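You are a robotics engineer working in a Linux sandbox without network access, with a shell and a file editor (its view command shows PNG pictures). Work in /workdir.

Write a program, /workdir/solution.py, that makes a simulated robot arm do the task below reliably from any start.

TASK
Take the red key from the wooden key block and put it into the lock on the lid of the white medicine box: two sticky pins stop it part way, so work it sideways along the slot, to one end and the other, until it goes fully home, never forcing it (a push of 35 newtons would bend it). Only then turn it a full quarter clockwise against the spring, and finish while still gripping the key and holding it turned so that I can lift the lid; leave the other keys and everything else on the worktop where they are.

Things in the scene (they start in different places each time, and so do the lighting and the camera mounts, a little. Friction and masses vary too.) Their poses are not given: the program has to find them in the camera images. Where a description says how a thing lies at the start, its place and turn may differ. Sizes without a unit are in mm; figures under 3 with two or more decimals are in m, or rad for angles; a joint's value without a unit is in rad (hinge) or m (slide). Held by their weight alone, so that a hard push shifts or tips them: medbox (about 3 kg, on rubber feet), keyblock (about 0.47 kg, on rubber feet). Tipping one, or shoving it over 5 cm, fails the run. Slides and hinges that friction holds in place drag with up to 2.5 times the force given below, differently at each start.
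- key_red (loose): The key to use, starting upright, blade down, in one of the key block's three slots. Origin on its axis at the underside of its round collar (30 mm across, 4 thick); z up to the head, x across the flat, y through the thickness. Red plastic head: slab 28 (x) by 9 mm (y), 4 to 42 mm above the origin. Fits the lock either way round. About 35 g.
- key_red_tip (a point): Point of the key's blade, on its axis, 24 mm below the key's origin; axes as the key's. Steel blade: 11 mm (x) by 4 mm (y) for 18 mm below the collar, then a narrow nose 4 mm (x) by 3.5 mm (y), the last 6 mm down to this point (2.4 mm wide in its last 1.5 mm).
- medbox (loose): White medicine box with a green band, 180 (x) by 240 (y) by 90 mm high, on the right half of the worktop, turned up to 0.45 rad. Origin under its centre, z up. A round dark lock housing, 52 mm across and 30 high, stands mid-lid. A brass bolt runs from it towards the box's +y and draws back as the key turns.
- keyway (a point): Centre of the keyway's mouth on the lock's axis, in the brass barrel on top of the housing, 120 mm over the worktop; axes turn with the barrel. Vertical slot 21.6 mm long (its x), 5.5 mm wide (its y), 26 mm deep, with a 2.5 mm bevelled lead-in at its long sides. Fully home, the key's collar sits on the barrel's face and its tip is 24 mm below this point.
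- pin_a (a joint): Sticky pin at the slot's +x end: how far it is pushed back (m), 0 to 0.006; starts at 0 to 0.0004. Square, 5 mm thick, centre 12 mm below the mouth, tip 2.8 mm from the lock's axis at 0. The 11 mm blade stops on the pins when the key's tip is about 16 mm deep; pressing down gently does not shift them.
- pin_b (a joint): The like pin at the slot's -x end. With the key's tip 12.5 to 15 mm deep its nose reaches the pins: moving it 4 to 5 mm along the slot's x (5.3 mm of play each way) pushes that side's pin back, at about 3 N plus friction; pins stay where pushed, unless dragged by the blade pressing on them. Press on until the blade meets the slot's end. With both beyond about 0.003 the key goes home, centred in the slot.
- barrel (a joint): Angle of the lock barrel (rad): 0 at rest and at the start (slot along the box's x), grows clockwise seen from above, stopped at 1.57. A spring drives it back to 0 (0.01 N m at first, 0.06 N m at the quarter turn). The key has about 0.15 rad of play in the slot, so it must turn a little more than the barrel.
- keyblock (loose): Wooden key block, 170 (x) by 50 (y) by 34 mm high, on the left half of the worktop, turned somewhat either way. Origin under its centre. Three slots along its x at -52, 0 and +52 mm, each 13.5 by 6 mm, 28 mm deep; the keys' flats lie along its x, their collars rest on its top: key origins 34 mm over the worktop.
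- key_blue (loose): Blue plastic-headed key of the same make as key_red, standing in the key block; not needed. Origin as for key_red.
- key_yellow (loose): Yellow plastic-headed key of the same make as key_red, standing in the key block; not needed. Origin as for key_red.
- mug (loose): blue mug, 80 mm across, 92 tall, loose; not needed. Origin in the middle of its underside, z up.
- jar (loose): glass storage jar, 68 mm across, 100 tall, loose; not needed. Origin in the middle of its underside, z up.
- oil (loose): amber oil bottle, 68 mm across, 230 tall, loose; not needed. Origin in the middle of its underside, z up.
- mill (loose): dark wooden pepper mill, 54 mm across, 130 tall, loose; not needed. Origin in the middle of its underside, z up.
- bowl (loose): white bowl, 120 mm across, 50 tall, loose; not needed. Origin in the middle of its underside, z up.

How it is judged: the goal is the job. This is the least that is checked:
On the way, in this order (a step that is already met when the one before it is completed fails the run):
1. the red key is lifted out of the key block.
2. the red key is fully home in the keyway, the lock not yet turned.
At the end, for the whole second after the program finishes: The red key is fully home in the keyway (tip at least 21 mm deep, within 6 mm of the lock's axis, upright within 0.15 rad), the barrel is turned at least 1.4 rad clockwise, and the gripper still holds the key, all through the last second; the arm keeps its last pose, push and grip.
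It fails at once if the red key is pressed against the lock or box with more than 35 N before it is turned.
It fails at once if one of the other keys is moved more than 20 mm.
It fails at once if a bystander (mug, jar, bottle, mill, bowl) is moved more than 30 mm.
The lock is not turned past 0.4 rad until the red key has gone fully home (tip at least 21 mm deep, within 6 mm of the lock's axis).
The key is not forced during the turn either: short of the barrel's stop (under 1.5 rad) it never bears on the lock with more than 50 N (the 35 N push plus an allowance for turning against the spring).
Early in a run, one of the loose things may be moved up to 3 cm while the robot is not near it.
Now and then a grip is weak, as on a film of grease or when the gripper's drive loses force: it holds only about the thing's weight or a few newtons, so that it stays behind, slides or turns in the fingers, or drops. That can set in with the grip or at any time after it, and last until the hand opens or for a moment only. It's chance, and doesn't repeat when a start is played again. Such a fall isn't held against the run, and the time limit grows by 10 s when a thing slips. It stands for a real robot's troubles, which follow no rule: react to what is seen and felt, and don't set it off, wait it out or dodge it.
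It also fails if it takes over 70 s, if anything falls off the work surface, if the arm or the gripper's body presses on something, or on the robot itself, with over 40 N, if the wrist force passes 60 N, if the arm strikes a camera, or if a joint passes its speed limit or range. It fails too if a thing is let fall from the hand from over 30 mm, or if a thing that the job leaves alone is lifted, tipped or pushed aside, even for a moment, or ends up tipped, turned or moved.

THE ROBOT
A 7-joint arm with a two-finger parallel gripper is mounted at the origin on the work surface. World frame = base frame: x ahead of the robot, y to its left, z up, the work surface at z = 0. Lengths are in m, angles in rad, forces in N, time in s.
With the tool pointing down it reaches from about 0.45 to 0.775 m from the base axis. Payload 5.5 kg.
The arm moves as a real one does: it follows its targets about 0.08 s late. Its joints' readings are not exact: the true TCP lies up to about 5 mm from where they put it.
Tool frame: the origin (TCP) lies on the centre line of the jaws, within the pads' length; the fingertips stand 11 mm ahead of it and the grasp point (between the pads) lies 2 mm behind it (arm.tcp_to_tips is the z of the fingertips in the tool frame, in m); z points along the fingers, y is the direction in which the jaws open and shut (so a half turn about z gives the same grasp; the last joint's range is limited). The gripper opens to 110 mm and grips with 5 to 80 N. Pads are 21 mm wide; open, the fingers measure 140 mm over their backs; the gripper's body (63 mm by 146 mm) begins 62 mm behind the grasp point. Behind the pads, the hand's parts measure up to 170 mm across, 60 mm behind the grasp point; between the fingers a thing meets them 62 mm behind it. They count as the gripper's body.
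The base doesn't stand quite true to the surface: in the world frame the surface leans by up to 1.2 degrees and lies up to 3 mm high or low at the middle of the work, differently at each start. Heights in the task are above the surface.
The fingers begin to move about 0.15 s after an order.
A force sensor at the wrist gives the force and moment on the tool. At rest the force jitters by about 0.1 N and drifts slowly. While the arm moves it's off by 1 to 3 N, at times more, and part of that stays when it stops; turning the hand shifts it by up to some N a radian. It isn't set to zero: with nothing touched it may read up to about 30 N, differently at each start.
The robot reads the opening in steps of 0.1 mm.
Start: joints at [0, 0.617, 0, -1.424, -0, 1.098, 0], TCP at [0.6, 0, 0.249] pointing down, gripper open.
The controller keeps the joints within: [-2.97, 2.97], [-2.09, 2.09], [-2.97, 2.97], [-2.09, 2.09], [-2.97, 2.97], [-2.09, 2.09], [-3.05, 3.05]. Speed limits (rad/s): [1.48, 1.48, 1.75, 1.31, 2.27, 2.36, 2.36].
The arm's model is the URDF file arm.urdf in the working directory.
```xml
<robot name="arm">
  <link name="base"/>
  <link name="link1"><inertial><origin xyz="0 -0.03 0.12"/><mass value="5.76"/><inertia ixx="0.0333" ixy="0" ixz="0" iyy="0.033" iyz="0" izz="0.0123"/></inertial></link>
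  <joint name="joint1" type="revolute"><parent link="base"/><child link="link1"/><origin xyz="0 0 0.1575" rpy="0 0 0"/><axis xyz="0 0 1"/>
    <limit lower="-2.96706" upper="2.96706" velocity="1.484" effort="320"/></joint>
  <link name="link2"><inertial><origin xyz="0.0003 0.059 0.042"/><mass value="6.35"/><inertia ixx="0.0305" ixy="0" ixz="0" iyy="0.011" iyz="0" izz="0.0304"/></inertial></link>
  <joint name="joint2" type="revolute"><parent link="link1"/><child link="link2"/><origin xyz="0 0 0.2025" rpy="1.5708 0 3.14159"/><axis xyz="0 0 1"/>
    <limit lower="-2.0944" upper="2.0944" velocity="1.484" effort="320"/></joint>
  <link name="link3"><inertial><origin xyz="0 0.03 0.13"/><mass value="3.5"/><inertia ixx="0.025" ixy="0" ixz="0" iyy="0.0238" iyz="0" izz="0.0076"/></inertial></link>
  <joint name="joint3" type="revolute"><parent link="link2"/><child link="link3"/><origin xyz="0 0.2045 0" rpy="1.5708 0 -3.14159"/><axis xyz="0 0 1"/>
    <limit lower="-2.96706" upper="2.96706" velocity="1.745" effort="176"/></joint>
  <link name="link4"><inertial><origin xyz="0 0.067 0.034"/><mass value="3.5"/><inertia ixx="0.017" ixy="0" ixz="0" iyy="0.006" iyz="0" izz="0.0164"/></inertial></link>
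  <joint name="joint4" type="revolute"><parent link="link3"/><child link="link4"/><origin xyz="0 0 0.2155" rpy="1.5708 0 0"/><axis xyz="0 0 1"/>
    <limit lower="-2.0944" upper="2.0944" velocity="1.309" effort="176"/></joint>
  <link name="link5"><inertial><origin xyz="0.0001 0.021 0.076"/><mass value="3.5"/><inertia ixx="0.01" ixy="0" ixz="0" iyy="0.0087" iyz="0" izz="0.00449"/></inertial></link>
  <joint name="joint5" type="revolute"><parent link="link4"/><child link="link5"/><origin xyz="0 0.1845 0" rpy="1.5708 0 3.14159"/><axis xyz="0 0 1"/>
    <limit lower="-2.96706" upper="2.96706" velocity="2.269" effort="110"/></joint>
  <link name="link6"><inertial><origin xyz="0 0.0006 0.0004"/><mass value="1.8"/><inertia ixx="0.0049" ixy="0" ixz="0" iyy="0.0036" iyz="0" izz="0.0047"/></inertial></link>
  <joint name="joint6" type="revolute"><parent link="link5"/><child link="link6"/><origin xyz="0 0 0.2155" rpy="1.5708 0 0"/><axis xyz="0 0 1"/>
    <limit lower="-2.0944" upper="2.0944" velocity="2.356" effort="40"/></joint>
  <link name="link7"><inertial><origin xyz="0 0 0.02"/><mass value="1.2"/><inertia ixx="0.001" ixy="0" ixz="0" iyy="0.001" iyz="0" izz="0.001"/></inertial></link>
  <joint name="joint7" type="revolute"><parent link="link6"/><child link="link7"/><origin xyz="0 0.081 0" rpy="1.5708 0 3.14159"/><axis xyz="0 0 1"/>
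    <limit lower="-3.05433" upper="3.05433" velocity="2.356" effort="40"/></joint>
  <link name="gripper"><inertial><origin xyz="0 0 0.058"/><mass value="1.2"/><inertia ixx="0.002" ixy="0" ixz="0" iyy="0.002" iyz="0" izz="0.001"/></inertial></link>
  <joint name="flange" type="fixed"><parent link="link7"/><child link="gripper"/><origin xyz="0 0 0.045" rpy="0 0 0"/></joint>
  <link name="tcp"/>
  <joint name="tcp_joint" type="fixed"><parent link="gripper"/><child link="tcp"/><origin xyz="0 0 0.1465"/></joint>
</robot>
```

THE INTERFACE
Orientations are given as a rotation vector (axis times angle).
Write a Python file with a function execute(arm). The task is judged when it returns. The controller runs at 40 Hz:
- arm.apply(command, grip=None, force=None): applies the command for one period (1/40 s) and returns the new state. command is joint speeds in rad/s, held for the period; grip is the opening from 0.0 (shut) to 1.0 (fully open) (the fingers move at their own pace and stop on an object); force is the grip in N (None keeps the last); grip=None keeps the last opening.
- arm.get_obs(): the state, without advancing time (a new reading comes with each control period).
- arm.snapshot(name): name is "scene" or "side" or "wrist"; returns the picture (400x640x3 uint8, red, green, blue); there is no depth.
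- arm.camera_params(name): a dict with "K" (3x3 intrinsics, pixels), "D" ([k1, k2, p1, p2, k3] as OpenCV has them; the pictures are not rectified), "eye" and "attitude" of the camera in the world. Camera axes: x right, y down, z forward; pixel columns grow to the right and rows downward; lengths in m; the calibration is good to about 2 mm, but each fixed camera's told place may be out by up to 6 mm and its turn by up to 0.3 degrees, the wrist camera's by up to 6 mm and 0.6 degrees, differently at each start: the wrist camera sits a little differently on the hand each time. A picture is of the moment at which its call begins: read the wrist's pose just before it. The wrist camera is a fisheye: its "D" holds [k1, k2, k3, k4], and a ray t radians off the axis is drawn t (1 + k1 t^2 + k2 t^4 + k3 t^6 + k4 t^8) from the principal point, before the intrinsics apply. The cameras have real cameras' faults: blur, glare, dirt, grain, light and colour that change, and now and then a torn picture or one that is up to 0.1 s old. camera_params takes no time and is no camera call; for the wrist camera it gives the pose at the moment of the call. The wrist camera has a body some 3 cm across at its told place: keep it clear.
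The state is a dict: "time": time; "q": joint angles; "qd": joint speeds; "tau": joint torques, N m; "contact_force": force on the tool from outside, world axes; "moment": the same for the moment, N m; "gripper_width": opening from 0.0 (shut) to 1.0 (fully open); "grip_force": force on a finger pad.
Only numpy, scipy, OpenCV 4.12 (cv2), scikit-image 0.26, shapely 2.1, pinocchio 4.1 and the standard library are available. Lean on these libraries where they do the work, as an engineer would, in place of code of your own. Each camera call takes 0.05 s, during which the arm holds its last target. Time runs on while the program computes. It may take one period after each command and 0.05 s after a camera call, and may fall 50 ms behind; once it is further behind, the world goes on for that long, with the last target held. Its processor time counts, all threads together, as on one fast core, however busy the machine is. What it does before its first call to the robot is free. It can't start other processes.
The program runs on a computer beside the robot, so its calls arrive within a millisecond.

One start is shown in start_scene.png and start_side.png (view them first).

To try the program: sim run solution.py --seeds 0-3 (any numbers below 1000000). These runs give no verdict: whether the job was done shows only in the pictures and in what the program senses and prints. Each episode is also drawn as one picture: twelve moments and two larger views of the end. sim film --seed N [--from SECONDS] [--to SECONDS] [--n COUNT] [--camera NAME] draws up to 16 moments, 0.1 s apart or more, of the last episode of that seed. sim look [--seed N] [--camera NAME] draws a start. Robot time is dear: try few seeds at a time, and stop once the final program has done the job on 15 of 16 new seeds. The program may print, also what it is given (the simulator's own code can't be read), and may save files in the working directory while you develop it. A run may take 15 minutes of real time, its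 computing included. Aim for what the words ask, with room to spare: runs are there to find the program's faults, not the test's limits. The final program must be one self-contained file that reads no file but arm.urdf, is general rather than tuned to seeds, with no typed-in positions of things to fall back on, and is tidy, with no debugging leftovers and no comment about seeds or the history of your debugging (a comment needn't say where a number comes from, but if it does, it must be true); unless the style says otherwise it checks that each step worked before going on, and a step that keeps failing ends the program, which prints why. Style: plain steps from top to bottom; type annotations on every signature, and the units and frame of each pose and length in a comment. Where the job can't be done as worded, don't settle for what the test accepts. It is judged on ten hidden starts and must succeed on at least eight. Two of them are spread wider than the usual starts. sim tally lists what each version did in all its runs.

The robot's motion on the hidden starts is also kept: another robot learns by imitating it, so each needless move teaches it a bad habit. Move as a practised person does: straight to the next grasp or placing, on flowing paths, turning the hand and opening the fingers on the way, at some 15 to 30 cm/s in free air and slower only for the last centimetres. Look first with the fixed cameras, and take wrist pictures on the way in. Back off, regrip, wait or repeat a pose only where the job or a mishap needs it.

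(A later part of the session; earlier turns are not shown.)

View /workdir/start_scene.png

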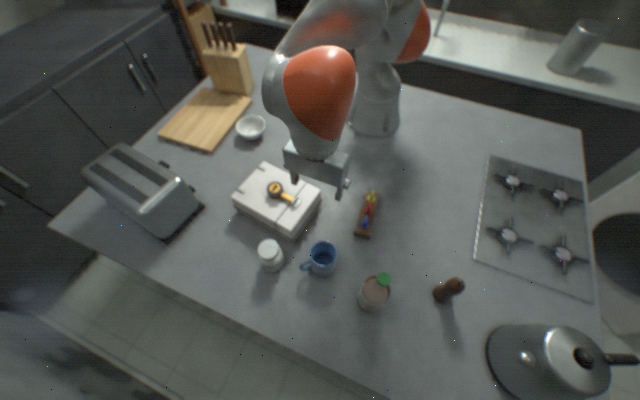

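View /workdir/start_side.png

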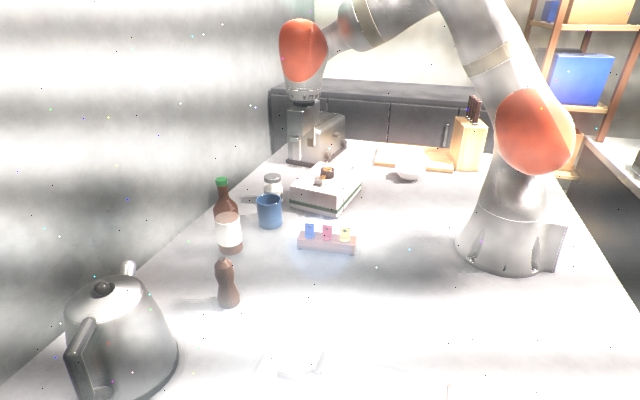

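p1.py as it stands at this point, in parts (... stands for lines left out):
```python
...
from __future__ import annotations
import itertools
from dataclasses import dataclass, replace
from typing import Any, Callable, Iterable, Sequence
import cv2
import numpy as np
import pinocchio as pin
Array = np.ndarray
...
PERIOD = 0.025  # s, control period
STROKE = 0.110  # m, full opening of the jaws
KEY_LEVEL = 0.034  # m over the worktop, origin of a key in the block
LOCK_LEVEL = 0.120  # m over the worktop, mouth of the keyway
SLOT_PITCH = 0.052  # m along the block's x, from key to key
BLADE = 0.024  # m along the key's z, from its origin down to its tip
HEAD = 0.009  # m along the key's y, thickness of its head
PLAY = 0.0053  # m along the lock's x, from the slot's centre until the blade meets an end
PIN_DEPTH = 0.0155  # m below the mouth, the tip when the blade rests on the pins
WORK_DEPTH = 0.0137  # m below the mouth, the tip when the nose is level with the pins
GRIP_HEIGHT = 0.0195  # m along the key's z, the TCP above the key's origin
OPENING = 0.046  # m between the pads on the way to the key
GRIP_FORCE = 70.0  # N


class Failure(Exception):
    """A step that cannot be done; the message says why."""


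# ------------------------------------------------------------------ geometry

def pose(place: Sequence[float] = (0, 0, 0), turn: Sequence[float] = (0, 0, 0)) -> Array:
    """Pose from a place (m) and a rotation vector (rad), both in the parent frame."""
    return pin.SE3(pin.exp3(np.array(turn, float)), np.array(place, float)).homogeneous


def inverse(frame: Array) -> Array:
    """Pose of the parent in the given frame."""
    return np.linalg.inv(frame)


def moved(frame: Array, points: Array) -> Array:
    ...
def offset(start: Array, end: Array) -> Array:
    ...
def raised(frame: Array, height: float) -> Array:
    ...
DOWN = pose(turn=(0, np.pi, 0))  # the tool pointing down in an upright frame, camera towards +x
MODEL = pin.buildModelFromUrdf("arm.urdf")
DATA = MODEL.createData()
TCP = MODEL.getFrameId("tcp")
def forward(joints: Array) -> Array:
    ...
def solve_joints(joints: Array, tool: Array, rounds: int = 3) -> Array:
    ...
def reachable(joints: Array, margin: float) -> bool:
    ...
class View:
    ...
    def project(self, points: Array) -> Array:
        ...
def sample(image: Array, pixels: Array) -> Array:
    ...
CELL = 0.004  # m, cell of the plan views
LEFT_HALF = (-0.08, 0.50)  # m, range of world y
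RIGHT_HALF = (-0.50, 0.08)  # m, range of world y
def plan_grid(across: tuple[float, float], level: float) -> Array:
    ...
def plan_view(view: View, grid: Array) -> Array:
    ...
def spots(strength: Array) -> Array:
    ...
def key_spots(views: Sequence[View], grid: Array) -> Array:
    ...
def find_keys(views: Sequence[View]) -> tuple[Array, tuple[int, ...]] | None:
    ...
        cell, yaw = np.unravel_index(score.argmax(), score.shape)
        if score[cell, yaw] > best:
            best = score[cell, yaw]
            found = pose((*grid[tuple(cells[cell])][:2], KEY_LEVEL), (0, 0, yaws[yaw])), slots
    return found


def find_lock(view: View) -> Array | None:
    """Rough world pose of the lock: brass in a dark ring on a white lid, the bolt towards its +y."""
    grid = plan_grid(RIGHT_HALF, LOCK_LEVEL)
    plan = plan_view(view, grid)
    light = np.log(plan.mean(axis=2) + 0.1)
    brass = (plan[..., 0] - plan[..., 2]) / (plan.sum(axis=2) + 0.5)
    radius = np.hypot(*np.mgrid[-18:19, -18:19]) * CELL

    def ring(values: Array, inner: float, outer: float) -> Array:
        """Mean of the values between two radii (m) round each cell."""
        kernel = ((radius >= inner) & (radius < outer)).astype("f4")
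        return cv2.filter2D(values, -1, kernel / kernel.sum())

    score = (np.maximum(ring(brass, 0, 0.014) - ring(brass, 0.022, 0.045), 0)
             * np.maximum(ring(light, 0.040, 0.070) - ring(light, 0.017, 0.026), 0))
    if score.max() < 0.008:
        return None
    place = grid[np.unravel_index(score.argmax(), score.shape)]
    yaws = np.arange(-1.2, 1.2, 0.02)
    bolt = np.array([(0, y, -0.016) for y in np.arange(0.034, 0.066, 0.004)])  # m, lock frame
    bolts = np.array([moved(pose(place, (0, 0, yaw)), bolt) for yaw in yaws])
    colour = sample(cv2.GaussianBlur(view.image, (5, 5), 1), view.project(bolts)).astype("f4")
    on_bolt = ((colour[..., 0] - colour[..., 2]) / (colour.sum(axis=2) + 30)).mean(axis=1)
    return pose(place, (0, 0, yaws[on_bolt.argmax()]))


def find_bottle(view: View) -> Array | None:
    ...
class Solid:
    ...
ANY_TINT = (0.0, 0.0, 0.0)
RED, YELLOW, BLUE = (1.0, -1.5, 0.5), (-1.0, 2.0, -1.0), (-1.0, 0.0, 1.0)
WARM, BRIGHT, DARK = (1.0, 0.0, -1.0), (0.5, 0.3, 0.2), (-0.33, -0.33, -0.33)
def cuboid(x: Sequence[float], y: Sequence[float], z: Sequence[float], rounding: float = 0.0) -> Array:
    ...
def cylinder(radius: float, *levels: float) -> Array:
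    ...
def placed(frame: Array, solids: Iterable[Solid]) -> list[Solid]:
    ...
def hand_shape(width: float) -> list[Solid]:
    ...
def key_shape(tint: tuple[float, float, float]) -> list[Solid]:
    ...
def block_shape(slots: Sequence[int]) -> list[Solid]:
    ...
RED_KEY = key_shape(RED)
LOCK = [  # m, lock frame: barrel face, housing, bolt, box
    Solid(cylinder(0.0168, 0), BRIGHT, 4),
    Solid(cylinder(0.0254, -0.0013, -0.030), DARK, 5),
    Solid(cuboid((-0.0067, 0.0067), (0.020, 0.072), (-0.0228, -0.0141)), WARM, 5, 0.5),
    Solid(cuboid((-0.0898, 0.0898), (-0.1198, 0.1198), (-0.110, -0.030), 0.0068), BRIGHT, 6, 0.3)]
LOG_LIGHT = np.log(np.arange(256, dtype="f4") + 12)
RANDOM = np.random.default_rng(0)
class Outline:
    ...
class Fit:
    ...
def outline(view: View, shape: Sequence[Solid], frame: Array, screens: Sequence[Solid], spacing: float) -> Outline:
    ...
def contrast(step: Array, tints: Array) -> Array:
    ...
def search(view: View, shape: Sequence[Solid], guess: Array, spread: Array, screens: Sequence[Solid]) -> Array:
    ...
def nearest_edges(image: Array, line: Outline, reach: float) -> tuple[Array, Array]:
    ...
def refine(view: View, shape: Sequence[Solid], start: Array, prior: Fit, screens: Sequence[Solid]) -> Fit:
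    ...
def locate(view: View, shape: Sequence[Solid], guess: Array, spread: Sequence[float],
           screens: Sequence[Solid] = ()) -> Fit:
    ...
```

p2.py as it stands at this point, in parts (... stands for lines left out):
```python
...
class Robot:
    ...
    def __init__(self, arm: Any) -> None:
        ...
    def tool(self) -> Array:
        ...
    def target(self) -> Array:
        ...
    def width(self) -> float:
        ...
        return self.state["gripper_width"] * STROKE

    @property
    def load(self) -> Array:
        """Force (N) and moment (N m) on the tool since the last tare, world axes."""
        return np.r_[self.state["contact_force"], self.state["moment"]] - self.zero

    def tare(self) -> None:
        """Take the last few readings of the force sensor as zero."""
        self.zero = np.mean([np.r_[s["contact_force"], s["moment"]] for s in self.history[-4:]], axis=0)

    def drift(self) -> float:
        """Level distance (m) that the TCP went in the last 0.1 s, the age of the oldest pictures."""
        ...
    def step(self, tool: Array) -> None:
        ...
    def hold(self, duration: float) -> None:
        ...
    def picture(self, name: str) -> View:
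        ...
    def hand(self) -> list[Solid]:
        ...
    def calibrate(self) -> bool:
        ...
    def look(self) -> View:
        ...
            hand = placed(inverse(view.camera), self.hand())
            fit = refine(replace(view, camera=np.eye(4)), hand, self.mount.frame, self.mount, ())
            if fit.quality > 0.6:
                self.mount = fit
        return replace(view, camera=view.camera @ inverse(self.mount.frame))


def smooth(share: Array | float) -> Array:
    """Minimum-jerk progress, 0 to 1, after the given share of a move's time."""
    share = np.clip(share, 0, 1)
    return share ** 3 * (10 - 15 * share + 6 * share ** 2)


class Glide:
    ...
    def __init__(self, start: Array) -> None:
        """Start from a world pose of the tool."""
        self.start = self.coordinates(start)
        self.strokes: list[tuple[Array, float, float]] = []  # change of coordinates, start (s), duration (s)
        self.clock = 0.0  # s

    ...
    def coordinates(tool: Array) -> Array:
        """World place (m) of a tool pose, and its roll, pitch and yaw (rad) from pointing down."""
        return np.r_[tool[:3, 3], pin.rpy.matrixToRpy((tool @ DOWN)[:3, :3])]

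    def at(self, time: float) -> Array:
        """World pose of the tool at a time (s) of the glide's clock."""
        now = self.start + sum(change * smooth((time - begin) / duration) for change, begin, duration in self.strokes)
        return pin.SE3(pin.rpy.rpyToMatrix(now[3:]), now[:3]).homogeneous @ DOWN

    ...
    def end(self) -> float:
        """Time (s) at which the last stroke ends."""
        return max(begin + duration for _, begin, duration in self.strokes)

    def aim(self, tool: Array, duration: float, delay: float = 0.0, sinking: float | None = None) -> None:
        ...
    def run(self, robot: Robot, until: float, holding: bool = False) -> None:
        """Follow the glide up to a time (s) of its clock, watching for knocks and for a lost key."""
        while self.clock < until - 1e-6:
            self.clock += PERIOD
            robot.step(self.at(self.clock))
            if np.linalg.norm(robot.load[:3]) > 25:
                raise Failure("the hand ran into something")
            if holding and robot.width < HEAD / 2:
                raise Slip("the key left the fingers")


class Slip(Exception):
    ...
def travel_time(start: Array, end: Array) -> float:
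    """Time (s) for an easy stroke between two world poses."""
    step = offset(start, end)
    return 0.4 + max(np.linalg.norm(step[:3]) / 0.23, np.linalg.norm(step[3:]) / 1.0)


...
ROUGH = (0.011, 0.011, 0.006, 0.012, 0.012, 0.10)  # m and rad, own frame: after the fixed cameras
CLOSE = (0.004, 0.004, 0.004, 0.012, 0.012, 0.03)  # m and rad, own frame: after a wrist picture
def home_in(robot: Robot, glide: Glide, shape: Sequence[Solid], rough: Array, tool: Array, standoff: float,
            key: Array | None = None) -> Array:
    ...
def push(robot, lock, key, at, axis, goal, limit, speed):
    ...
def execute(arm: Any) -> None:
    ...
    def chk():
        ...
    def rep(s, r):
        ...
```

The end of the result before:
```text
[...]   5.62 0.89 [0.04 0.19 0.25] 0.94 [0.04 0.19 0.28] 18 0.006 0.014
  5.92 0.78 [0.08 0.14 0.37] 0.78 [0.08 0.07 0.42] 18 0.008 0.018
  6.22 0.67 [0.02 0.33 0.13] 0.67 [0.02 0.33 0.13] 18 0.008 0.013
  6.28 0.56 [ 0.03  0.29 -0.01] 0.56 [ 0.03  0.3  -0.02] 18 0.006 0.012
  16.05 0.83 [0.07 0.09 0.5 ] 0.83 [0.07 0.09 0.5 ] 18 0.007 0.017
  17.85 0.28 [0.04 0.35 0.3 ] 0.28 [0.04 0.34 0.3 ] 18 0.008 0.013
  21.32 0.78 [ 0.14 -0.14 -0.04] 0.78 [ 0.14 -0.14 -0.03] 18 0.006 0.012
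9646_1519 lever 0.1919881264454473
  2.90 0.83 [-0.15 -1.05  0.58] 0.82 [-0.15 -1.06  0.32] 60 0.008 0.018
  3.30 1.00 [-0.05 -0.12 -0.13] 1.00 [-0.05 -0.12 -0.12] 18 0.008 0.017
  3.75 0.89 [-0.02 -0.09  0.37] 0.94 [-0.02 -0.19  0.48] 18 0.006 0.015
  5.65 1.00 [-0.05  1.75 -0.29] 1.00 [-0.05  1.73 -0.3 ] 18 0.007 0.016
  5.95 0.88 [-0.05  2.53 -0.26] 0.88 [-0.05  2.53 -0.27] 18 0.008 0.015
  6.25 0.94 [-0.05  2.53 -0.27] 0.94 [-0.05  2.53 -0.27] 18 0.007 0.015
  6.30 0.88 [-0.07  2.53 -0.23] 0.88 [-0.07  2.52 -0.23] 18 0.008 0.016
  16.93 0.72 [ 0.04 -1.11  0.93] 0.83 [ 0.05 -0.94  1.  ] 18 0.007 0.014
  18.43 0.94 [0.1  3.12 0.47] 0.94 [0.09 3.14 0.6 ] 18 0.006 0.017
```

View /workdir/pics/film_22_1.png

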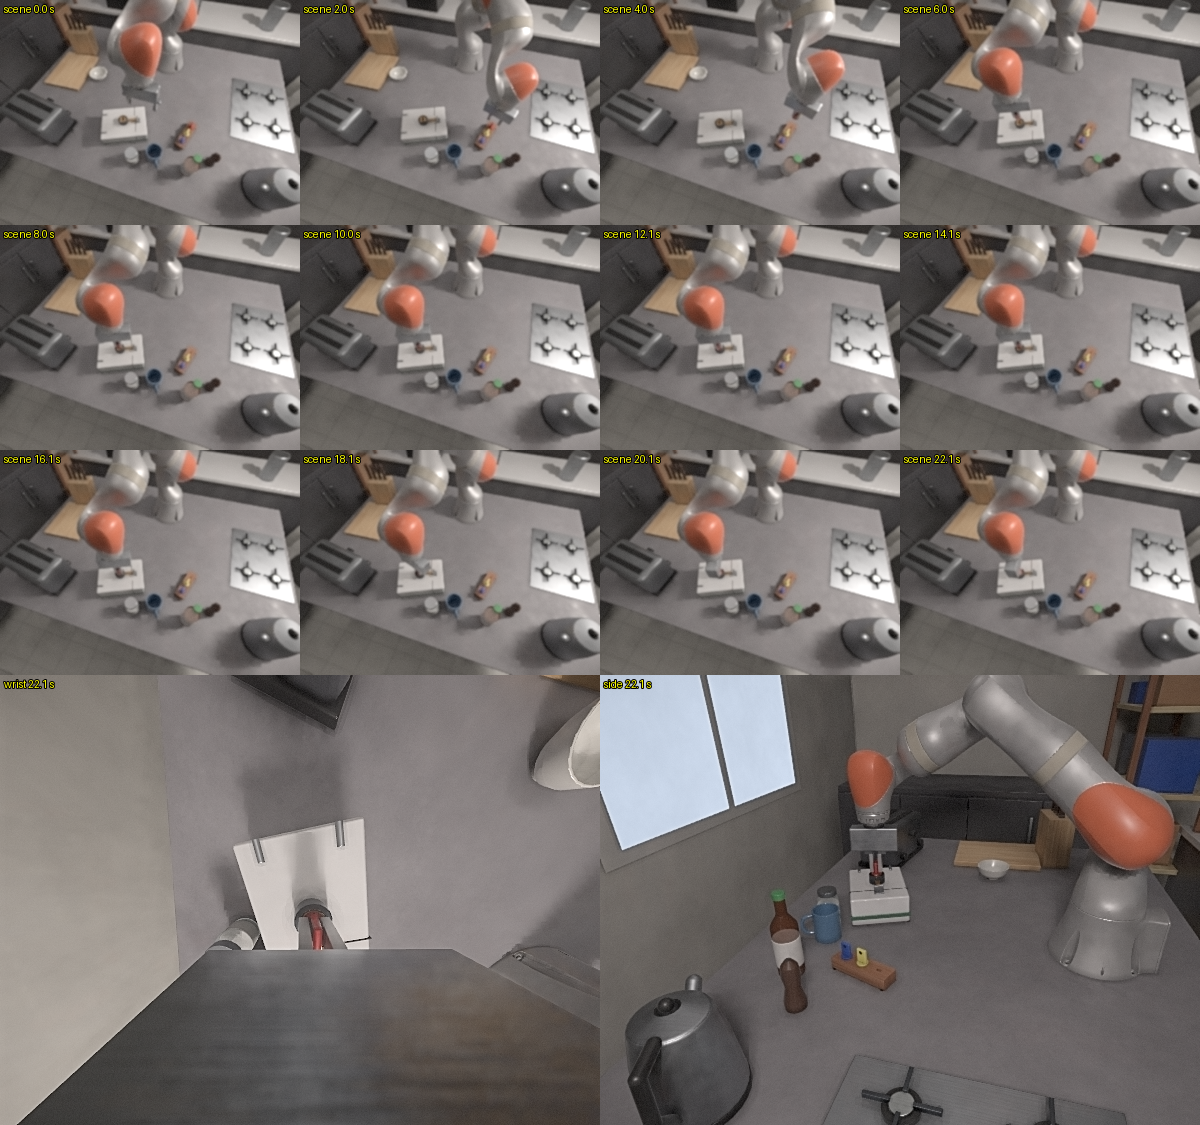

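```bash
cd /workdir; python3 - <<'E'
s=open('p1.py').read()
s=s.replace('''WORK_DEPTH = 0.0137  # m below the mouth, the tip when the nose is level with the pins
GRIP_HEIGHT = 0.0195''','''GRIP_HEIGHT = 0.019''').replace("GRIP_FORCE = 70.0  # N","GRIP_FORCE = 80.0  # N\nSENSOR = np.array([0, 0, -0.19])  # m, tool frame: the point about which the wrist sensor gives moments")
s=s.replace('''    """A step that cannot be done; the message says why."""
''','''    """A step that cannot be done; the message says why."""


class Lost(Failure):
    """The key, or the lock, is not where it was expected."""


class Slip(Failure):
    """The grip is weak, or the key has moved in the fingers."""
''')
s=s.replace('''def find_lock(view: View) -> Array | None:
    """Rough world pose of the lock: brass in a dark ring on a white lid, the bolt towards its +y."""''','''def find_lock(view: View) -> tuple[Array, float]:
    """Rough world pose of the lock (brass in a dark ring on a white lid, bolt towards +y) and its score."""''')
s=s.replace('''    if score.max() < 0.008:
        return None
''','').replace("return pose(place, (0, 0, yaws[on_bolt.argmax()]))","return pose(place, (0, 0, yaws[on_bolt.argmax()])), float(score.max())")
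open('p1.py','w').write(s)
s=open('p2.py').read()
s=s[:s.index('def smooth(')]
s=s.replace('''    def tare(self)''','''    @property
    def squeezing(self) -> bool:
        """Whether the pads press on something as thick as the key's head with the ordered force."""
        return abs(self.width - HEAD) < 0.001 and self.state["grip_force"] > 0.7 * GRIP_FORCE

    def tare(self)''')
open('p2.py','w').write(s)
E
cat > p3.py <<'E'
# ------------------------------------------------------------------ moves in free air

def smooth(share: float) -> float:
    """Minimum-jerk progress, 0 to 1, after the given share of a move's time."""
    share = min(max(share, 0.0), 1.0)
    return share ** 3 * (10 - 15 * share + 6 * share ** 2)


def travel_time(start: Array, end: Array) -> float:
    """Time (s) for an easy stroke between two world poses."""
    step = offset(start, end)
    return 0.4 + max(np.linalg.norm(step[:3]) / 0.23, np.linalg.norm(step[3:]) / 0.9)


class Glide:
    """A flowing move of the tool: a sum of smooth strokes, to which more can be added on the way."""

    def __init__(self, start: Array) -> None:
        """Start from a world pose of the tool."""
        self.start = self.coordinates(start)
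        self.strokes: list[tuple[Array, float, float]] = []  # change of coordinates, start (s), duration (s)
        self.clock = 0.0  # s

    @staticmethod
    def coordinates(tool: Array) -> Array:
        """World place (m) of a tool pose, and its roll, pitch and yaw (rad) from pointing down."""
        return np.r_[tool[:3, 3], pin.rpy.matrixToRpy((tool @ DOWN)[:3, :3])]

    @property
    def end(self) -> float:
        """Time (s) at which the last stroke ends."""
        return max(begin + duration for _, begin, duration in self.strokes)

    def at(self, time: float) -> Array:
        """World pose of the tool at a time (s) of the glide's clock."""
        now = self.start + sum(change * smooth((time - begin) / duration) for change, begin, duration in self.strokes)
        return pin.SE3(pin.rpy.rpyToMatrix(now[3:]), now[:3]).homogeneous @ DOWN

    def aim(self, tool: Array, duration: float, delay: float = 0.0, sinking: float | None = None) -> Glide:
        """Add a stroke to a world pose of the tool; `sinking` is its duration in height alone (all s)."""
        change = self.coordinates(tool) - self.start - sum(change for change, _, _ in self.strokes)
        height = change * (0, 0, 1, 0, 0, 0)
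        self.strokes.append((change - height, self.clock + delay, duration))
        self.strokes.append((height, self.clock + delay, sinking or duration))
        return self

    def run(self, robot: Robot, until: float) -> None:
        """Follow the glide up to a time (s) of its clock, watching for knocks and for a dropped key."""
        while self.clock < until - 1e-6:
            self.clock += PERIOD
            robot.step(self.at(self.clock))
            if robot.width < HEAD / 2:
                raise Lost("the key left the fingers")
            if np.linalg.norm(robot.load[:3]) > 25:
                raise Failure("the hand ran into something")


HAND_BALLS = np.array(  # x, y, z and radius (m, tool frame): camera, body, wrist, fingers, held key
    [(-0.069, 0.020, -0.127, 0.021)]
    + [(0, y, z, 0.038) for y in (-0.05, 0, 0.05) for z in (-0.09, -0.13)]
    + [(0, 0, z, 0.06) for z in (-0.2, -0.25)]
    + [(0, y, z, 0.015) for y in (-0.03, 0.03) for z in (0, -0.03)]
    + [(0, 0, 0.03, 0.015)])
BOTTLE_TIERS = ((0.034, 0.165), (0.018, 0.230))  # m: radius and world height of its body and its neck


def clearance(tools: Sequence[Array], bottle: Array | None) -> float:
    """Least gap (m), counted up to 2 cm, between the bottle (world x, y) and the hand at world poses."""
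    gap = 0.02
    if bottle is not None:
        balls = np.array([moved(tool, HAND_BALLS[:, :3]) for tool in tools])
        apart = np.linalg.norm(balls[..., :2] - bottle, axis=-1)
        for radius, top in BOTTLE_TIERS:
            gaps = np.hypot(np.maximum(apart - radius, 0), np.maximum(balls[..., 2] - top, 0)) - HAND_BALLS[:, 3]
            gap = min(gap, gaps.min())
    return gap


def path_clearance(glide: Glide, goal: Array, bottle: Array | None) -> float:
    """Clearance (m) from the bottle along a glide and from its end down to a world pose of the tool."""
    tools = [glide.at(time) for time in np.linspace(0, glide.end, 20)]
    tools += [raised(goal, height) for height in np.linspace(0, tools[-1][2, 3] - goal[2, 3], 5)]
    return clearance(tools, bottle)


# ------------------------------------------------------------------ moves in contact

class Slot:
    """The held key in an upright slot, the block's or the lock's, moved by feel.

    Places are those of the key's tip (m) in the frame of the slot's mouth.
    """

    def __init__(self, robot: Robot, mouth: Array, held: Array) -> None:
        """`mouth` is the world pose of the slot's mouth, `held` the key's pose in the tool frame."""
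        self.robot, self.mouth = robot, mouth
        self.point = held @ pose((0, 0, -BLADE))  # the key's tip, tool frame
        self.order = (inverse(mouth) @ robot.target @ self.point)[:3, 3]

    @property
    def tip(self) -> Array:
        """Place of the tip as the joints read."""
        return (inverse(self.mouth) @ self.robot.tool @ self.point)[:3, 3]

    @property
    def force(self) -> Array:
        """Force (N) on the blade in the mouth's axes; across the hand it comes from the steadier moments."""
        lever = self.robot.tool[:3, :3] @ (self.point[:3, 3] - SENSOR)
        force, moment = self.robot.load[:3], self.robot.load[3:]
        return self.mouth[:3, :3].T @ (lever * (lever @ force) + np.cross(moment, lever)) / (lever @ lever)

    def drive(self, turn: float = 0.0) -> None:
        """One period towards the order, turned clockwise (rad), yielding to the slot's long sides."""
        across = np.array([np.sin(turn), np.cos(turn), 0])
        rub = self.force @ across
        self.order += across * 0.0004 * PERIOD * (rub - np.clip(rub, -0.7, 0.7))
        self.robot.step(self.mouth @ pose(self.order, (0, 0, -turn)) @ inverse(self.point))

    def shift(self, axis: int, goal: float, duration: float) -> None:
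        """Move smoothly along one of the mouth's axes to a coordinate (m) in `duration` (s)."""
        start, count = self.order[axis], round(duration / PERIOD)
        for index in range(count):
            self.order[axis] = start + (goal - start) * smooth((index + 1) / count)
            self.drive()

    def press(self, expected: float) -> float:
        """Lower the key until it stands firm under a gentle push; its depth then, and as expected (m)."""
        touched = None
        for _ in range(240):
            depth, push = -self.tip[2], self.force[2]
            if push > 6:
                self.order[2] = self.tip[2] - 0.0001
                return depth
            if push > 2:
                touched = depth if touched is None else touched
                self.order[2] = max(self.order[2] - 0.004 * PERIOD, self.tip[2] - 0.0004)
            else:
                touched = None
                self.order[2] -= PERIOD * (0.005 if -0.001 < -self.order[2] - expected < 0.002 else 0.015)
            gives = touched is not None and touched > PIN_DEPTH - 0.003 and depth > touched + 0.001
            if gives or depth > BLADE + 0.003:
                raise Slip("the key slid in the fingers when pressed")
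            self.drive()
        raise Slip("the key neither stood firm nor went down")

    def sweep(self, side: int, reach: float, limit: float, pin_ahead: bool) -> float:
        """Work the key towards the +x or -x end until that resists with `limit` (N); the end's x (m).

        The end must come within `reach` (m). With `pin_ahead` the nose must meet a pin on the way.
        """
        start = self.tip[0]
        for _ in range(200):
            resistance = -side * self.force[0]
            if resistance > limit:
                return self.tip[0]
            if side * (self.tip[0] - start) > reach or (pin_ahead and side * self.tip[0] > 0.0032 and resistance < 1.5):
                raise Slip("the key turned in the fingers when worked sideways")
            self.order[0] += side * PERIOD * min(0.0009 * (limit + 2 - resistance), 0.016)
            self.drive()
        raise Slip("the key did not reach the slot's end")

    def twist(self, turn: float) -> None:
        """One period of turning to an angle (rad, clockwise), the collar resting lightly on the barrel."""
        self.order[2] += PERIOD * np.clip(0.0001 * (self.force[2] - 2), -0.0003, 0.003)
        self.drive(turn)


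# ------------------------------------------------------------------ the steps

ROUGH = (0.011, 0.011, 0.006, 0.012, 0.012, 0.10)  # m and rad, own frame: doubt after the fixed cameras
CLOSE = (0.004, 0.004, 0.004, 0.012, 0.012, 0.03)  # m and rad, own frame: doubt after a wrist picture
GOOD = 0.6  # least quality of a fit that is believed


@dataclass
class Survey:
    """What the fixed cameras show."""
    key: Array  # rough world pose of the red key
    slots: tuple[int, ...]  # slots of the red, yellow and blue keys
    lock: Array  # rough world pose of the lock
    lock_score: float
    bottle: Array | None  # m, world x and y


@dataclass
class Grip:
    """The red key in the hand."""
    held: Array  # pose of the key in the tool frame
    slid: bool = False

    def slide(self, robot: Robot, view: View, doubt: float) -> float | None:
        """How far (m, up its own z) a wrist picture shows the key to have slid, if it shows the key."""
        expected = robot.tool @ self.held
        fit = locate(view, RED_KEY, expected, (0.0004, 0.0004, doubt, 0.003, 0.01, 0.003), robot.hand())
        print('slide', round(robot.state['time'],2), round(fit.quality,2), np.round(offset(expected, fit.frame)[2]*1e3,1)) #DBG
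        return offset(expected, fit.frame)[2] if fit.quality > GOOD else None

    def follow(self, robot: Robot, view: View) -> None:
        """Allow for the key sliding down in the fingers, as a wrist picture shows it."""
        slide = self.slide(robot, view, 0.008)
        if slide is not None and slide < -0.0028:
            self.held, self.slid = self.held @ pose((0, 0, slide)), True


def calibrate(robot: Robot) -> None:
    """Find how the wrist camera really sits."""
    if not any(robot.calibrate() for _ in range(6)):
        raise Failure("the wrist camera does not show the fingers")


def survey(robot: Robot) -> Survey:
    """Find the keys, the lock and the bottle with the fixed cameras."""
    for _ in range(4):
        views = [robot.picture("scene"), robot.picture("side")]
        keys = find_keys(views)
        if keys is not None:
            return Survey(*keys, *find_lock(views[0]), find_bottle(views[0]))
    raise Failure("the red key is not seen standing in the key block")


def grasp_pose(lean: float) -> Array:
    """Pose of the tool in the key frame, pads on the head's flats, leaning (rad) away from the camera's side."""
    return pose((0, 0, GRIP_HEIGHT + 0.0105 * abs(np.sin(lean))), (0, -lean, 0)) @ DOWN


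def plan_reach(robot: Robot, scene: Survey) -> tuple[Glide, Array]:
    """The plainest way to the key that is in reach and clears the bottle, and its grasp (tool in key frame)."""
    plans = []
    for height, lean in itertools.product((0.08, 0.20), (0, 0.12, -0.12, 0.24, -0.24, 0.36, -0.36)):
        goal = scene.key @ grasp_pose(lean)
        hover = raised(goal, height)
        if all(reachable(solve_joints(robot.joints, tool, 8), 0.06) for tool in (goal, hover)):
            glide = Glide(robot.target).aim(hover, travel_time(robot.target, hover))
            plans.append((path_clearance(glide, goal, scene.bottle), glide, grasp_pose(lean)))
            if plans[-1][0] >= 0.02:
                break
    if not plans:
        raise Failure("the red key is out of reach")
    print('plan', len(plans), [round(p[0],3) for p in plans]) #DBG
    return max(plans, key=lambda plan: plan[0])[1:]


def home_in(robot: Robot, glide: Glide, shape: Sequence[Solid], rough: Array, refind: Callable[[View], Array],
            standoff: Callable[[], Array], grip: Grip | None = None) -> Array:
    """Steer the end of a glide by wrist pictures of a thing; its world pose, once two pictures agree.

    `rough` is its world pose so far, `refind` searches a whole picture for it, and `standoff` gives
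    the tool's pose in the thing's frame to sink towards meanwhile.
    """
    frame, seen, missed = rough, False, False
    glide.run(robot, glide.end - 0.4)
    for _ in range(12):
        steady = robot.drift() < 0.0008
        view = robot.look()
        screens = robot.hand()
        if grip is not None:
            grip.follow(robot, view)
            screens += placed(robot.tool @ grip.held, RED_KEY)
        fit = locate(view, shape, frame, CLOSE if seen and not missed else ROUGH, screens)
        if fit.quality < GOOD and missed:
            fit = locate(view, shape, refind(view), ROUGH, screens)
        print('look', round(robot.state['time'],2), round(fit.quality,2), steady, np.round(offset(frame, fit.frame)*1e3,1)) #DBG
        missed = fit.quality < GOOD
        if not missed:
            step = offset(frame, fit.frame)
            if seen and steady and np.linalg.norm(step[:3]) < 0.002:
                return fit.frame
            duration = 0.3 + max(4 * np.linalg.norm(step[:2]), abs(step[5]))
            sinking = duration if seen else travel_time(glide.at(glide.end), fit.frame @ standoff()) + 0.4
            glide.aim(fit.frame @ standoff(), duration, sinking=sinking)
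            frame, seen = fit.frame, True
        glide.run(robot, glide.clock + 0.25)
    raise Lost(f"the wrist camera does not show the {'key block' if grip is None else 'lock'}")


def close_on_key(robot: Robot, key: Array) -> Grip:
    """Wait for the closing fingers to grip the key that was seen at the world pose `key`."""
    for _ in range(30):
        if robot.squeezing:
            break
        robot.hold(PERIOD)
    if abs(robot.width - HEAD) > 0.002:
        raise Lost("the fingers did not close on the key's head")
    step = offset(DOWN, inverse(robot.tool) @ key) * (1, 0, 1, 0, 1, 0)  # the pads centre and square the key
    print('held', round(robot.state['time'],2), np.round(step*1e3,1)) #DBG
    return Grip(DOWN @ pose(step[:3], step[3:]))


def open_fingers(robot: Robot) -> None:
    """Let go of a key that stands in a slot, and let it settle."""
    robot.opening = OPENING
    robot.hold(0.45)


def grasp_key(robot: Robot, scene: Survey, glide: Glide, key: Array, grasp: Array) -> Grip:
    """Sink onto the key (world pose) with the grasp (tool in key frame) and close the fingers.

    While they close, the wrist camera notes how the key sits and the scene camera checks on the lock.
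    """
    glide.aim(key @ grasp, 0.3, sinking=0.65).run(robot, glide.end - 0.05)
    robot.opening = 0.0
    glide.run(robot, glide.end + 0.05)
    fit = locate(robot.look(), block_shape(scene.slots), key, CLOSE, robot.hand())
    if fit.quality > GOOD and np.linalg.norm(offset(key, fit.frame)[:3]) < 0.004:
        key = fit.frame
    lock, score = find_lock(robot.picture("scene"))
    print('lock', round(score,3), round(scene.lock_score,3), np.round(offset(scene.lock, lock)*1e3), round(fit.quality,2)) #DBG
    if score > 0.6 * scene.lock_score:
        scene.lock, scene.lock_score = lock, score
    return close_on_key(robot, key)


def over_lock(grip: Grip, height: float) -> Array:
    """Pose of the tool in the lock frame with the key's tip `height` (m) above the keyway."""
    return pose((0, 0, BLADE + height)) @ inverse(grip.held)


def plan_carry(robot: Robot, scene: Survey, grip: Grip) -> Glide:
    """The way up out of the block and across to the lock, over the bottle if that is in the way."""
    start, plans = robot.target, []
    for height, rising, delay in ((0.045, 1.1, 0.45), (0.14, 1.5, 1.1)):
        hover = scene.lock @ over_lock(grip, height)
        top = raised(start, hover[2, 3] - start[2, 3])
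        plans.append(Glide(start).aim(top, rising).aim(hover, travel_time(top, hover), delay))
    goal = scene.lock @ over_lock(grip, 0)
    return max(plans, key=lambda glide: path_clearance(glide, goal, scene.bottle))


def take_key(robot: Robot, scene: Survey) -> tuple[Glide, Grip]:
    """Reach for the red key, grip it and draw it from the block; the glide to the lock is then under way."""
    glide, grasp = plan_reach(robot, scene)
    shape = block_shape(scene.slots)
    robot.opening = OPENING
    key = home_in(robot, glide, shape, scene.key, lambda view: (find_keys([view, view]) or (scene.key,))[0],
                  lambda: raised(grasp, 0.04))
    for _ in range(4):
        grip = grasp_key(robot, scene, glide, key, grasp)
        robot.tare()
        seated = robot.target
        glide = plan_carry(robot, scene, grip)
        while robot.squeezing and glide.at(glide.clock)[2, 3] < seated[2, 3] + 0.022:
            glide.run(robot, glide.clock + PERIOD)
        slide = grip.slide(robot, robot.look(), 0.010) or 0.0
        if robot.squeezing and slide > -0.0028:
            return glide, grip
        print("weak grip at the block: setting the key down and gripping again")
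        height = robot.target[2, 3] - seated[2, 3]
        Glide(robot.target).aim(raised(seated, min(max(-slide, 0) + 0.003, height)), 0.5).run(robot, 0.5)
        open_fingers(robot)
        fit = locate(robot.look(), shape, key, CLOSE, robot.hand())
        key = fit.frame if fit.quality > GOOD else key
        glide = Glide(robot.target)
    raise Failure("the key keeps slipping out of the fingers at the block")


def carry_to_lock(robot: Robot, glide: Glide, rough: Array, grip: Grip) -> Array:
    """Bring the key's tip just above the keyway (rough world pose); the lock's true world pose."""
    lock = home_in(robot, glide, LOCK, rough, lambda view: find_lock(view)[0], lambda: over_lock(grip, 0.018), grip)
    glide.aim(lock @ over_lock(grip, 0.003), 0.3, sinking=0.55).run(robot, glide.end)
    robot.tare()
    return lock


def work_home(robot: Robot, slot: Slot, grip: Grip, fresh: bool) -> None:
    """Press the key in, and work it to both ends of the slot until it goes home; `fresh` pins are untouched."""
    expected, limit, last = PIN_DEPTH, 10.0, 0.0
    for _ in range(5):
        depth = slot.press(expected if -slot.tip[2] < PIN_DEPTH + 0.002 else BLADE)
        print('press', round(robot.state['time'],2), np.round(slot.tip*1e3,2), np.round(slot.force,1)) #DBG
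        if depth < 0.004 and not grip.slid:
            raise Lost("the key missed the keyway")
        if grip.slid or not robot.squeezing or PIN_DEPTH + 0.0028 < depth < BLADE - 0.002:
            raise Slip("the key is not firmly held")
        if depth >= BLADE - 0.002:
            if abs(grip.slide(robot, robot.look(), 0.004) or 0.0) > 0.0023:
                raise Slip("the hand went down further than the key")
            return
        if abs(depth - last) < 0.002:
            if limit > 10:
                raise Slip("the key goes no deeper")
            limit = 14.0
        on_pins = depth > PIN_DEPTH - 0.002
        slot.shift(2, -depth + 0.0019, 0.2)
        first = slot.sweep(1, PLAY + 0.004 if on_pins else 2 * PLAY + 0.003, limit, fresh and on_pins)
        second = slot.sweep(-1, 2 * PLAY + 0.0045, limit, fresh and on_pins)
        print('ends', round(robot.state['time'],2), round(first*1e3,2), round(second*1e3,2)) #DBG
        slot.shift(0, (first + second) / 2, 0.4)
        expected, last, fresh = BLADE if on_pins else PIN_DEPTH, depth, False
    raise Failure("the key does not go home")


def turn_key(robot: Robot, slot: Slot) -> None:
    """Turn the key clockwise until the barrel meets its stop; turn back if the grip gives way."""
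    turn, rate, free = 0.0, 0.0, []  # rad, rad/s, and N m felt short of the stop
    while turn < 1.95 and robot.width < HEAD + 0.001:
        rate = min(rate + 4 * PERIOD, 1.4, 0.25 + 3.5 * max(1.6 - turn, 0))
        turn += rate * PERIOD
        slot.twist(turn)
        if 1.52 < turn < 1.66:
            free.append(robot.load[5])
        if turn > 1.66 and robot.load[5] > np.mean(free) + 0.12:
            break
    robot.hold(0.25)
    print('turn', round(robot.state['time'],2), round(turn,3), round(robot.load[5] - np.mean(free or [0]),3), np.round(slot.tip*1e3,2), np.round(slot.force,1)) #DBG
    if turn < 1.95 and robot.width < HEAD + 0.001 and robot.state["grip_force"] > 15:
        return
    for index in range(70):
        slot.twist(turn * (1 - smooth(index / 64)))
    raise Slip("the grip did not hold the barrel against its stop")


def regrip_in_lock(robot: Robot, lock: Array, grip: Grip) -> Grip:
    """Let the key stand in the lock (world pose), grip it afresh as it leans, and stand it upright."""
    open_fingers(robot)
    grasp = grasp_pose(-offset(DOWN, grip.held)[4] if abs(offset(DOWN, grip.held)[4]) > 0.1 else 0.0)
    key = find_key_in_lock(robot, lock)
    glide = Glide(robot.target).aim(key @ grasp, travel_time(robot.target, key @ grasp))
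    glide.run(robot, glide.end + 0.1)
    key = find_key_in_lock(robot, lock)
    robot.tare()
    robot.opening = 0.0
    grip = close_on_key(robot, key)
    point = inverse(lock) @ key @ pose((0, 0, -BLADE))
    depth, lean = -point[2, 3], offset(np.eye(4), point)[4]
    print('regrip', np.round(point[:3,3]*1e3,1), round(lean,3)) #DBG
    draw = 0.0 if depth > BLADE - 0.002 else 0.002 if abs(lean) < 0.05 else max(depth - 0.0075, 0)
    glide = Glide(robot.target).aim(key @ pose((0, 0, draw)) @ inverse(grip.held), 0.25 + 30 * draw)
    upright = lock @ over_lock(grip, draw - depth - (0.0 if draw else -0.0005))
    glide.aim(upright, 0.3 + 1.5 * abs(lean), 25 * draw).run(robot, glide.end)
    return grip


def find_key_in_lock(robot: Robot, lock: Array) -> Array:
    """World pose of the released key in the lock (world pose), squared to the slot's long sides."""
    for _ in range(3):
        view, hand = robot.look(), robot.hand()
        guesses = [lock @ pose((0, 0, -0.010), (0, lean, 0)) @ pose((0, 0, 0.018)) for lean in (0, -0.2, 0.2, -0.45, 0.45)]
        fits = [locate(view, RED_KEY, guess, (0.003, 0.0015, 0.005, 0.05, 0.1, 0.05), hand) for guess in guesses]
        fit = max(fits, key=lambda each: each.quality)
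        print('keyinlock', [round(f.quality,2) for f in fits], np.round(offset(lock, fit.frame)*1e3,1)) #DBG
        if fit.quality > GOOD:
            step = offset(lock, fit.frame) * (1, 0, 1, 0, 1, 0)
            return lock @ pose(step[:3], step[3:])
    raise Lost("the key is no longer in the lock")


def unlock(robot: Robot, lock: Array, grip: Grip) -> None:
    """From just above the keyway (world pose), work the key home and turn it, regripping after a slip."""
    fresh = True
    for _ in range(5):
        slot = Slot(robot, lock, grip.held)
        try:
            work_home(robot, slot, grip, fresh)
            turn_key(robot, slot)
            return
        except Slip as slip:
            print(f"{slip}: gripping again in the lock")
            grip, fresh = regrip_in_lock(robot, lock, grip), False
    raise Failure("the key keeps slipping in the lock")


def execute(arm: Any) -> None:
    """Do the job, or print why it cannot be done."""
    robot = Robot(arm)
    try:
        scene = survey(robot)
        calibrate(robot)
        glide, grip = take_key(robot, scene)
        lock = carry_to_lock(robot, glide, scene.lock, grip)
        unlock(robot, lock, grip)
        print("done: the key is home and held against the barrel's stop")
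    except Failure as failure:
        print(f"stopped: {failure}")
E
cat > mk.sh <<'E'
cat p1.py p2.py p3.py > cur.py; grep -v '#DBG' cur.py > solution.py; cat cur.py harness.py $1 > dev.py
E
sh mk.sh; sim run dev.py --seeds 2-5
```

```text
seed 2: ran (16.47 s)
  peaks (forces smoothed over 0.04 s; joint_speed as a share of its limit): {'wrist_N': 11.07, 'joint_speed': 0.59}
  printed:
    plan 1 [0.02]
    look 1.27 0.95 False [ -6.7  -8.3   1.   15.1   6.3 -32.5]
    look 1.57 0.99 False [  0.1   0.3   0.2  -0.6  -1.8 -11.5]
    look 1.88 0.97 True [ 0.3  0.3  1.3 -3.8  4.  -0.6]
    lock 0.094 0.099 [11. 16.  0.  0.  0. 20.] 0.93
    held 2.83 [ -0.1   0.  -18.9  -0.   -4.3  -0. ]
    slide 3.15 0.78 -0.6
    slide 5.42 0.94 0.0
    look 5.42 0.85 False [ -8.4 -14.8  -4.8   9.1   3.3 -65.9]
    slide 5.72 0.65 0.3
    look 5.72 0.85 False [ 0.2  0.   0.1  2.8  2.5 -1. ]
    slide 6.03 0.89 0.1
    look 6.03 0.82 True [ 0.1 -0.1  0.3  2.1 -1.2  2.3]
    press 8.2 [  0.06  -0.02 -16.15] [-0.8  0.1  7.5]
    ends 10.95 5.74 -6.06
    press 12.28 [ -0.13  -0.03 -24.45] [-1.3  0.2  9.5]
    slide 12.28 0.41 0.4
    turn 15.18 1.865 0.149 [  0.26   0.11 -24.36] [1.  1.3 1.5]
    done: the key is home and held against the barrel's stop
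    d/run_9794_1604.pkl
seed 3: ran (8.21 s)
  peaks (forces smoothed over 0.04 s; joint_speed as a share of its limit): {'wrist_N': 60.18, 'joint_speed': 0.4}
  printed:
    plan 1 [0.02]
    look 1.6 1.0 False [-8.3  1.5 -0.1 14.3 -5.7 26.4]
    look 1.9 0.94 False [ -0.1  -0.1  -0.6  -1.1 -10.   -2. ]
    look 2.2 0.92 True [ 0.3  0.   0.2 -2.7 -1.7 -1.9]
    lock 0.088 0.079 [ 19. -11.   0.   0.  -0. -40.] 0.92
    held 3.15 [  0.1   0.  -18.8   0.   -3.3  -0. ]
    slide 3.33 0.94 0.4
    weak grip at the block: setting the key down and gripping again
    lock 0.088 0.088 [0. 0. 0. 0. 0. 0.] 0.92
    held 5.28 [ -0.   -0.  -19.   -0.   -3.5   0. ]
    slide 5.47 0.8 0.8
    weak grip at the block: setting the key down and gripping again
    lock 0.085 0.088 [0. 0. 0. 0. 0. 0.] 0.93
    held 7.42 [  0.   -0.  -19.1   0.    0.   -0. ]
    slide 7.67 0.94 0.9
    weak grip at the block: setting the key down and gripping again
    stopped: the hand ran into something
    d/run_9646_1519.pkl
seed 4: ran (17.82 s)
  peaks (forces smoothed over 0.04 s; joint_speed as a share of its limit): {'wrist_N': 11.19, 'joint_speed': 0.7}
  printed:
    plan 1 [0.02]
    look 0.88 0.93 False [ -1.6  14.2 -11.4  -3.    5.9 -72.5]
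    look 1.18 0.89 False [  1.9 -15.   13.2   7.3   5.3  72.6]
    look 1.48 0.87 False [ -0.1   0.1  -0.1  -7.4   0.3 -17.6]
    look 1.77 0.96 True [ 0.5  0.2  1.   0.  -1.5  4.4]
    lock 0.095 0.094 [0. 0. 0. 0. 0. 0.] 0.92
    held 2.73 [ -0.1   0.  -19.4  -0.   -7.1   0. ]
    slide 3.05 1.0 3.2
    slide 4.8 1.0 1.3
    look 4.8 0.88 False [ 20.7   0.7   2.1 -12.4  18.2 -18.3]
    slide 5.1 1.0 2.8
    look 5.1 0.84 False [-0.1  0.4 -0.1  0.8 10.9  2.8]
    slide 5.4 1.0 3.3
    look 5.4 0.86 False [  0.5   0.2   1.4   0.3 -13.8   1.2]
    slide 5.7 1.0 3.2
    look 5.7 0.88 True [-0.1  0.  -0.2  0.1 -6.8  0.8]
    press 7.72 [  0.04  -0.01 -15.33] [-1.1  0.   6.3]
    ends 10.38 6.23 -5.63
    press 11.6 [  0.3    0.   -23.63] [-1.5  0.2  7.8]
    slide 11.6 1.0 2.7
    the hand went down further than the key: gripping again in the lock
    keyinlock [0.92, 0.96, 0.9, 0.87, 0.72] [ -0.1  -0.2   1.3 -10.3 -97.3   3.3]
    keyinlock [0.87, 0.87, 0.87, 0.87, 0.67] [  0.2  -0.2   1.7  -9.4  41.8 -20.2]
    held 13.12 [  0.4  -0.  -18.6  -0.  139.1   0. ]
    regrip [ -0.8  -0.  -22.3] 0.042
    press 13.6 [  0.02  -0.02 -22.16] [-3.3  0.1 10.5]
    slide 13.6 0.94 0.8
    turn 16.52 1.871 0.149 [  0.27   0.05 -21.82] [1.5 1.8 2.4]
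    done: the key is home and held against the barrel's stop
    d/run_9892_1849.pkl
seed 5: ran (33.57 s)
  peaks (forces smoothed over 0.04 s; joint_speed as a share of its limit): {'wrist_N': 22.99, 'joint_speed': 0.47}
  printed:
    plan 1 [0.02]
    look 1.23 0.96 False [ -6.5  -1.1   5.    6.6   0.8 -47.9]
    look 1.52 0.93 False [-1.9 -0.5 -3.5  5.3  6.3 -0.6]
    look 1.82 0.87 False [-0.5 -0.2 -0.8 -4.7  5.  -6.3]
    look 2.12 0.86 True [0.  0.2 0.9 0.  4.  2.6]
    lock 0.123 0.132 [ 0. -0.  0.  0. -0.  0.] 0.86
    held 3.08 [  1.    0.  -18.    0.   -4.4  -0. ]
    slide 3.4 0.93 3.6
    slide 4.95 1.0 3.2
    look 4.95 0.85 False [-35.3  10.3  -3.9  19.6   8.4 -34.4]
    slide 5.25 1.0 3.3
    look 5.25 0.86 False [0.1 0.3 0.  1.6 0.1 0.6]
    slide 5.55 1.0 3.3
    look 5.55 0.87 False [ 0.1 -0.2  0.6  1.4  2.8 -2. ]
    slide 5.85 1.0 3.3
    look 5.85 0.85 True [ 0.2 -0.   0.2  0.3 -4.6  2.2]
    press 7.8 [  0.02   0.01 -15.06] [-0.9 -0.1  6.2]
    ends 10.5 5.73 -6.08
    press 11.68 [ -0.19  -0.01 -23.35] [-1.1 -0.4  8.5]
    slide 11.68 0.93 3.0
    the hand went down further than the key: gripping again in the lock
    keyinlock [0.98, 0.98, 0.81, 1.0, 0.8] [  -0.2   -0.1    1.8  -14.6 -137.3   25.3]
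    keyinlock [0.94, 0.98, 0.96, 0.96, 0.83] [   0.3    0.     2.6  -15.3 -174.8   40.3]
    held 13.25 [  0.6  -0.  -18.3  -0.  -37.4   0. ]
    regrip [  4.5  -0.  -21. ] -0.175
    press 14.82 [  0.16  -0.02 -14.6 ] [ 1.5 -0.5  6.4]
    ends 17.52 8.92 -2.34
    press 18.48 [  3.3   -0.01 -19.82] [ 1.5 -0.5  7.7]
    the key is not firmly held: gripping again in the lock
    keyinlock [0.96, 0.94, 0.96, 0.9, 0.61] [  -1.9    0.3    2.    -8.3 -137.1   -0.4]
    keyinlock [0.94, 0.98, 0.89, 0.94, 0.88] [  -2.     0.3    1.8  -15.6 -140.4   24.9]
    held 20.02 [ -0.1  -0.  -19.2   0.   -3.4  -0. ]
    regrip [  1.4  -0.  -22. ] -0.14
    press 22.25 [  0.06  -0.01 -20.8 ] [ 0.5 -0.2 12.2]
    the key is not firmly held: gripping again in the lock
    keyinlock [0.9, 0.94, 0.77, 0.92, 0.77] [  -0.1   -0.2    1.7  -19.9 -152.6    5. ]
    keyinlock [0.96, 0.98, 0.94, 0.94, 0.76] [   0.2    0.     2.7  -17.9 -162.5   41.1]
    held 23.77 [  0.5   0.  -18.2  -0.   -9.8   0. ]
    regrip [  4.1  -0.  -21. ] -0.162
    press 26.05 [  0.41  -0.02 -19.63] [ 4.5 -0.4  8.7]
    the key is not firmly held: gripping again in the lock
    keyinlock [0.94, 0.96, 0.8, 0.94, 0.76] [ -1.3  -0.3   0.1 -10.8 -86.2   3. ]
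    keyinlock [0.94, 0.98, 0.89, 0.94, 0.82] [   0.     0.     2.4  -15.2 -162.8   40. ]
    held 27.52 [  1.5  -0.  -16.8  -0.  -76.7   0. ]
    regrip [  3.9   0.  -21.3] -0.163
    press 29.8 [  0.37  -0.   -20.01] [ 3.6 -0.6 12.8]
    the key is not firmly held: gripping again in the lock
    keyinlock [0.98, 1.0, 0.85, 0.93, 0.72] [  -0.4   -0.3    0.9  -14.9 -108.6    8.5]
    keyinlock [0.96, 0.98, 0.86, 0.96, 0.76] [   0.7   -0.1    2.6  -19.2 -170.4   32.7]
    held 31.38 [  1.3   0.  -17.4   0.  -61.8   0. ]
    regrip [  4.8   0.  -21.1] -0.17
    stopped: the key keeps slipping in the lock
    d/run_9697_1393.pkl
seed 2 drawn, picture: /workdir/pics/film_26_2.png
seed 3 drawn, picture: /workdir/pics/film_26_3.png
seed 4 drawn, picture: /workdir/pics/film_26_4.png
seed 5 drawn, picture: /workdir/pics/film_26_5.png
4 run
```

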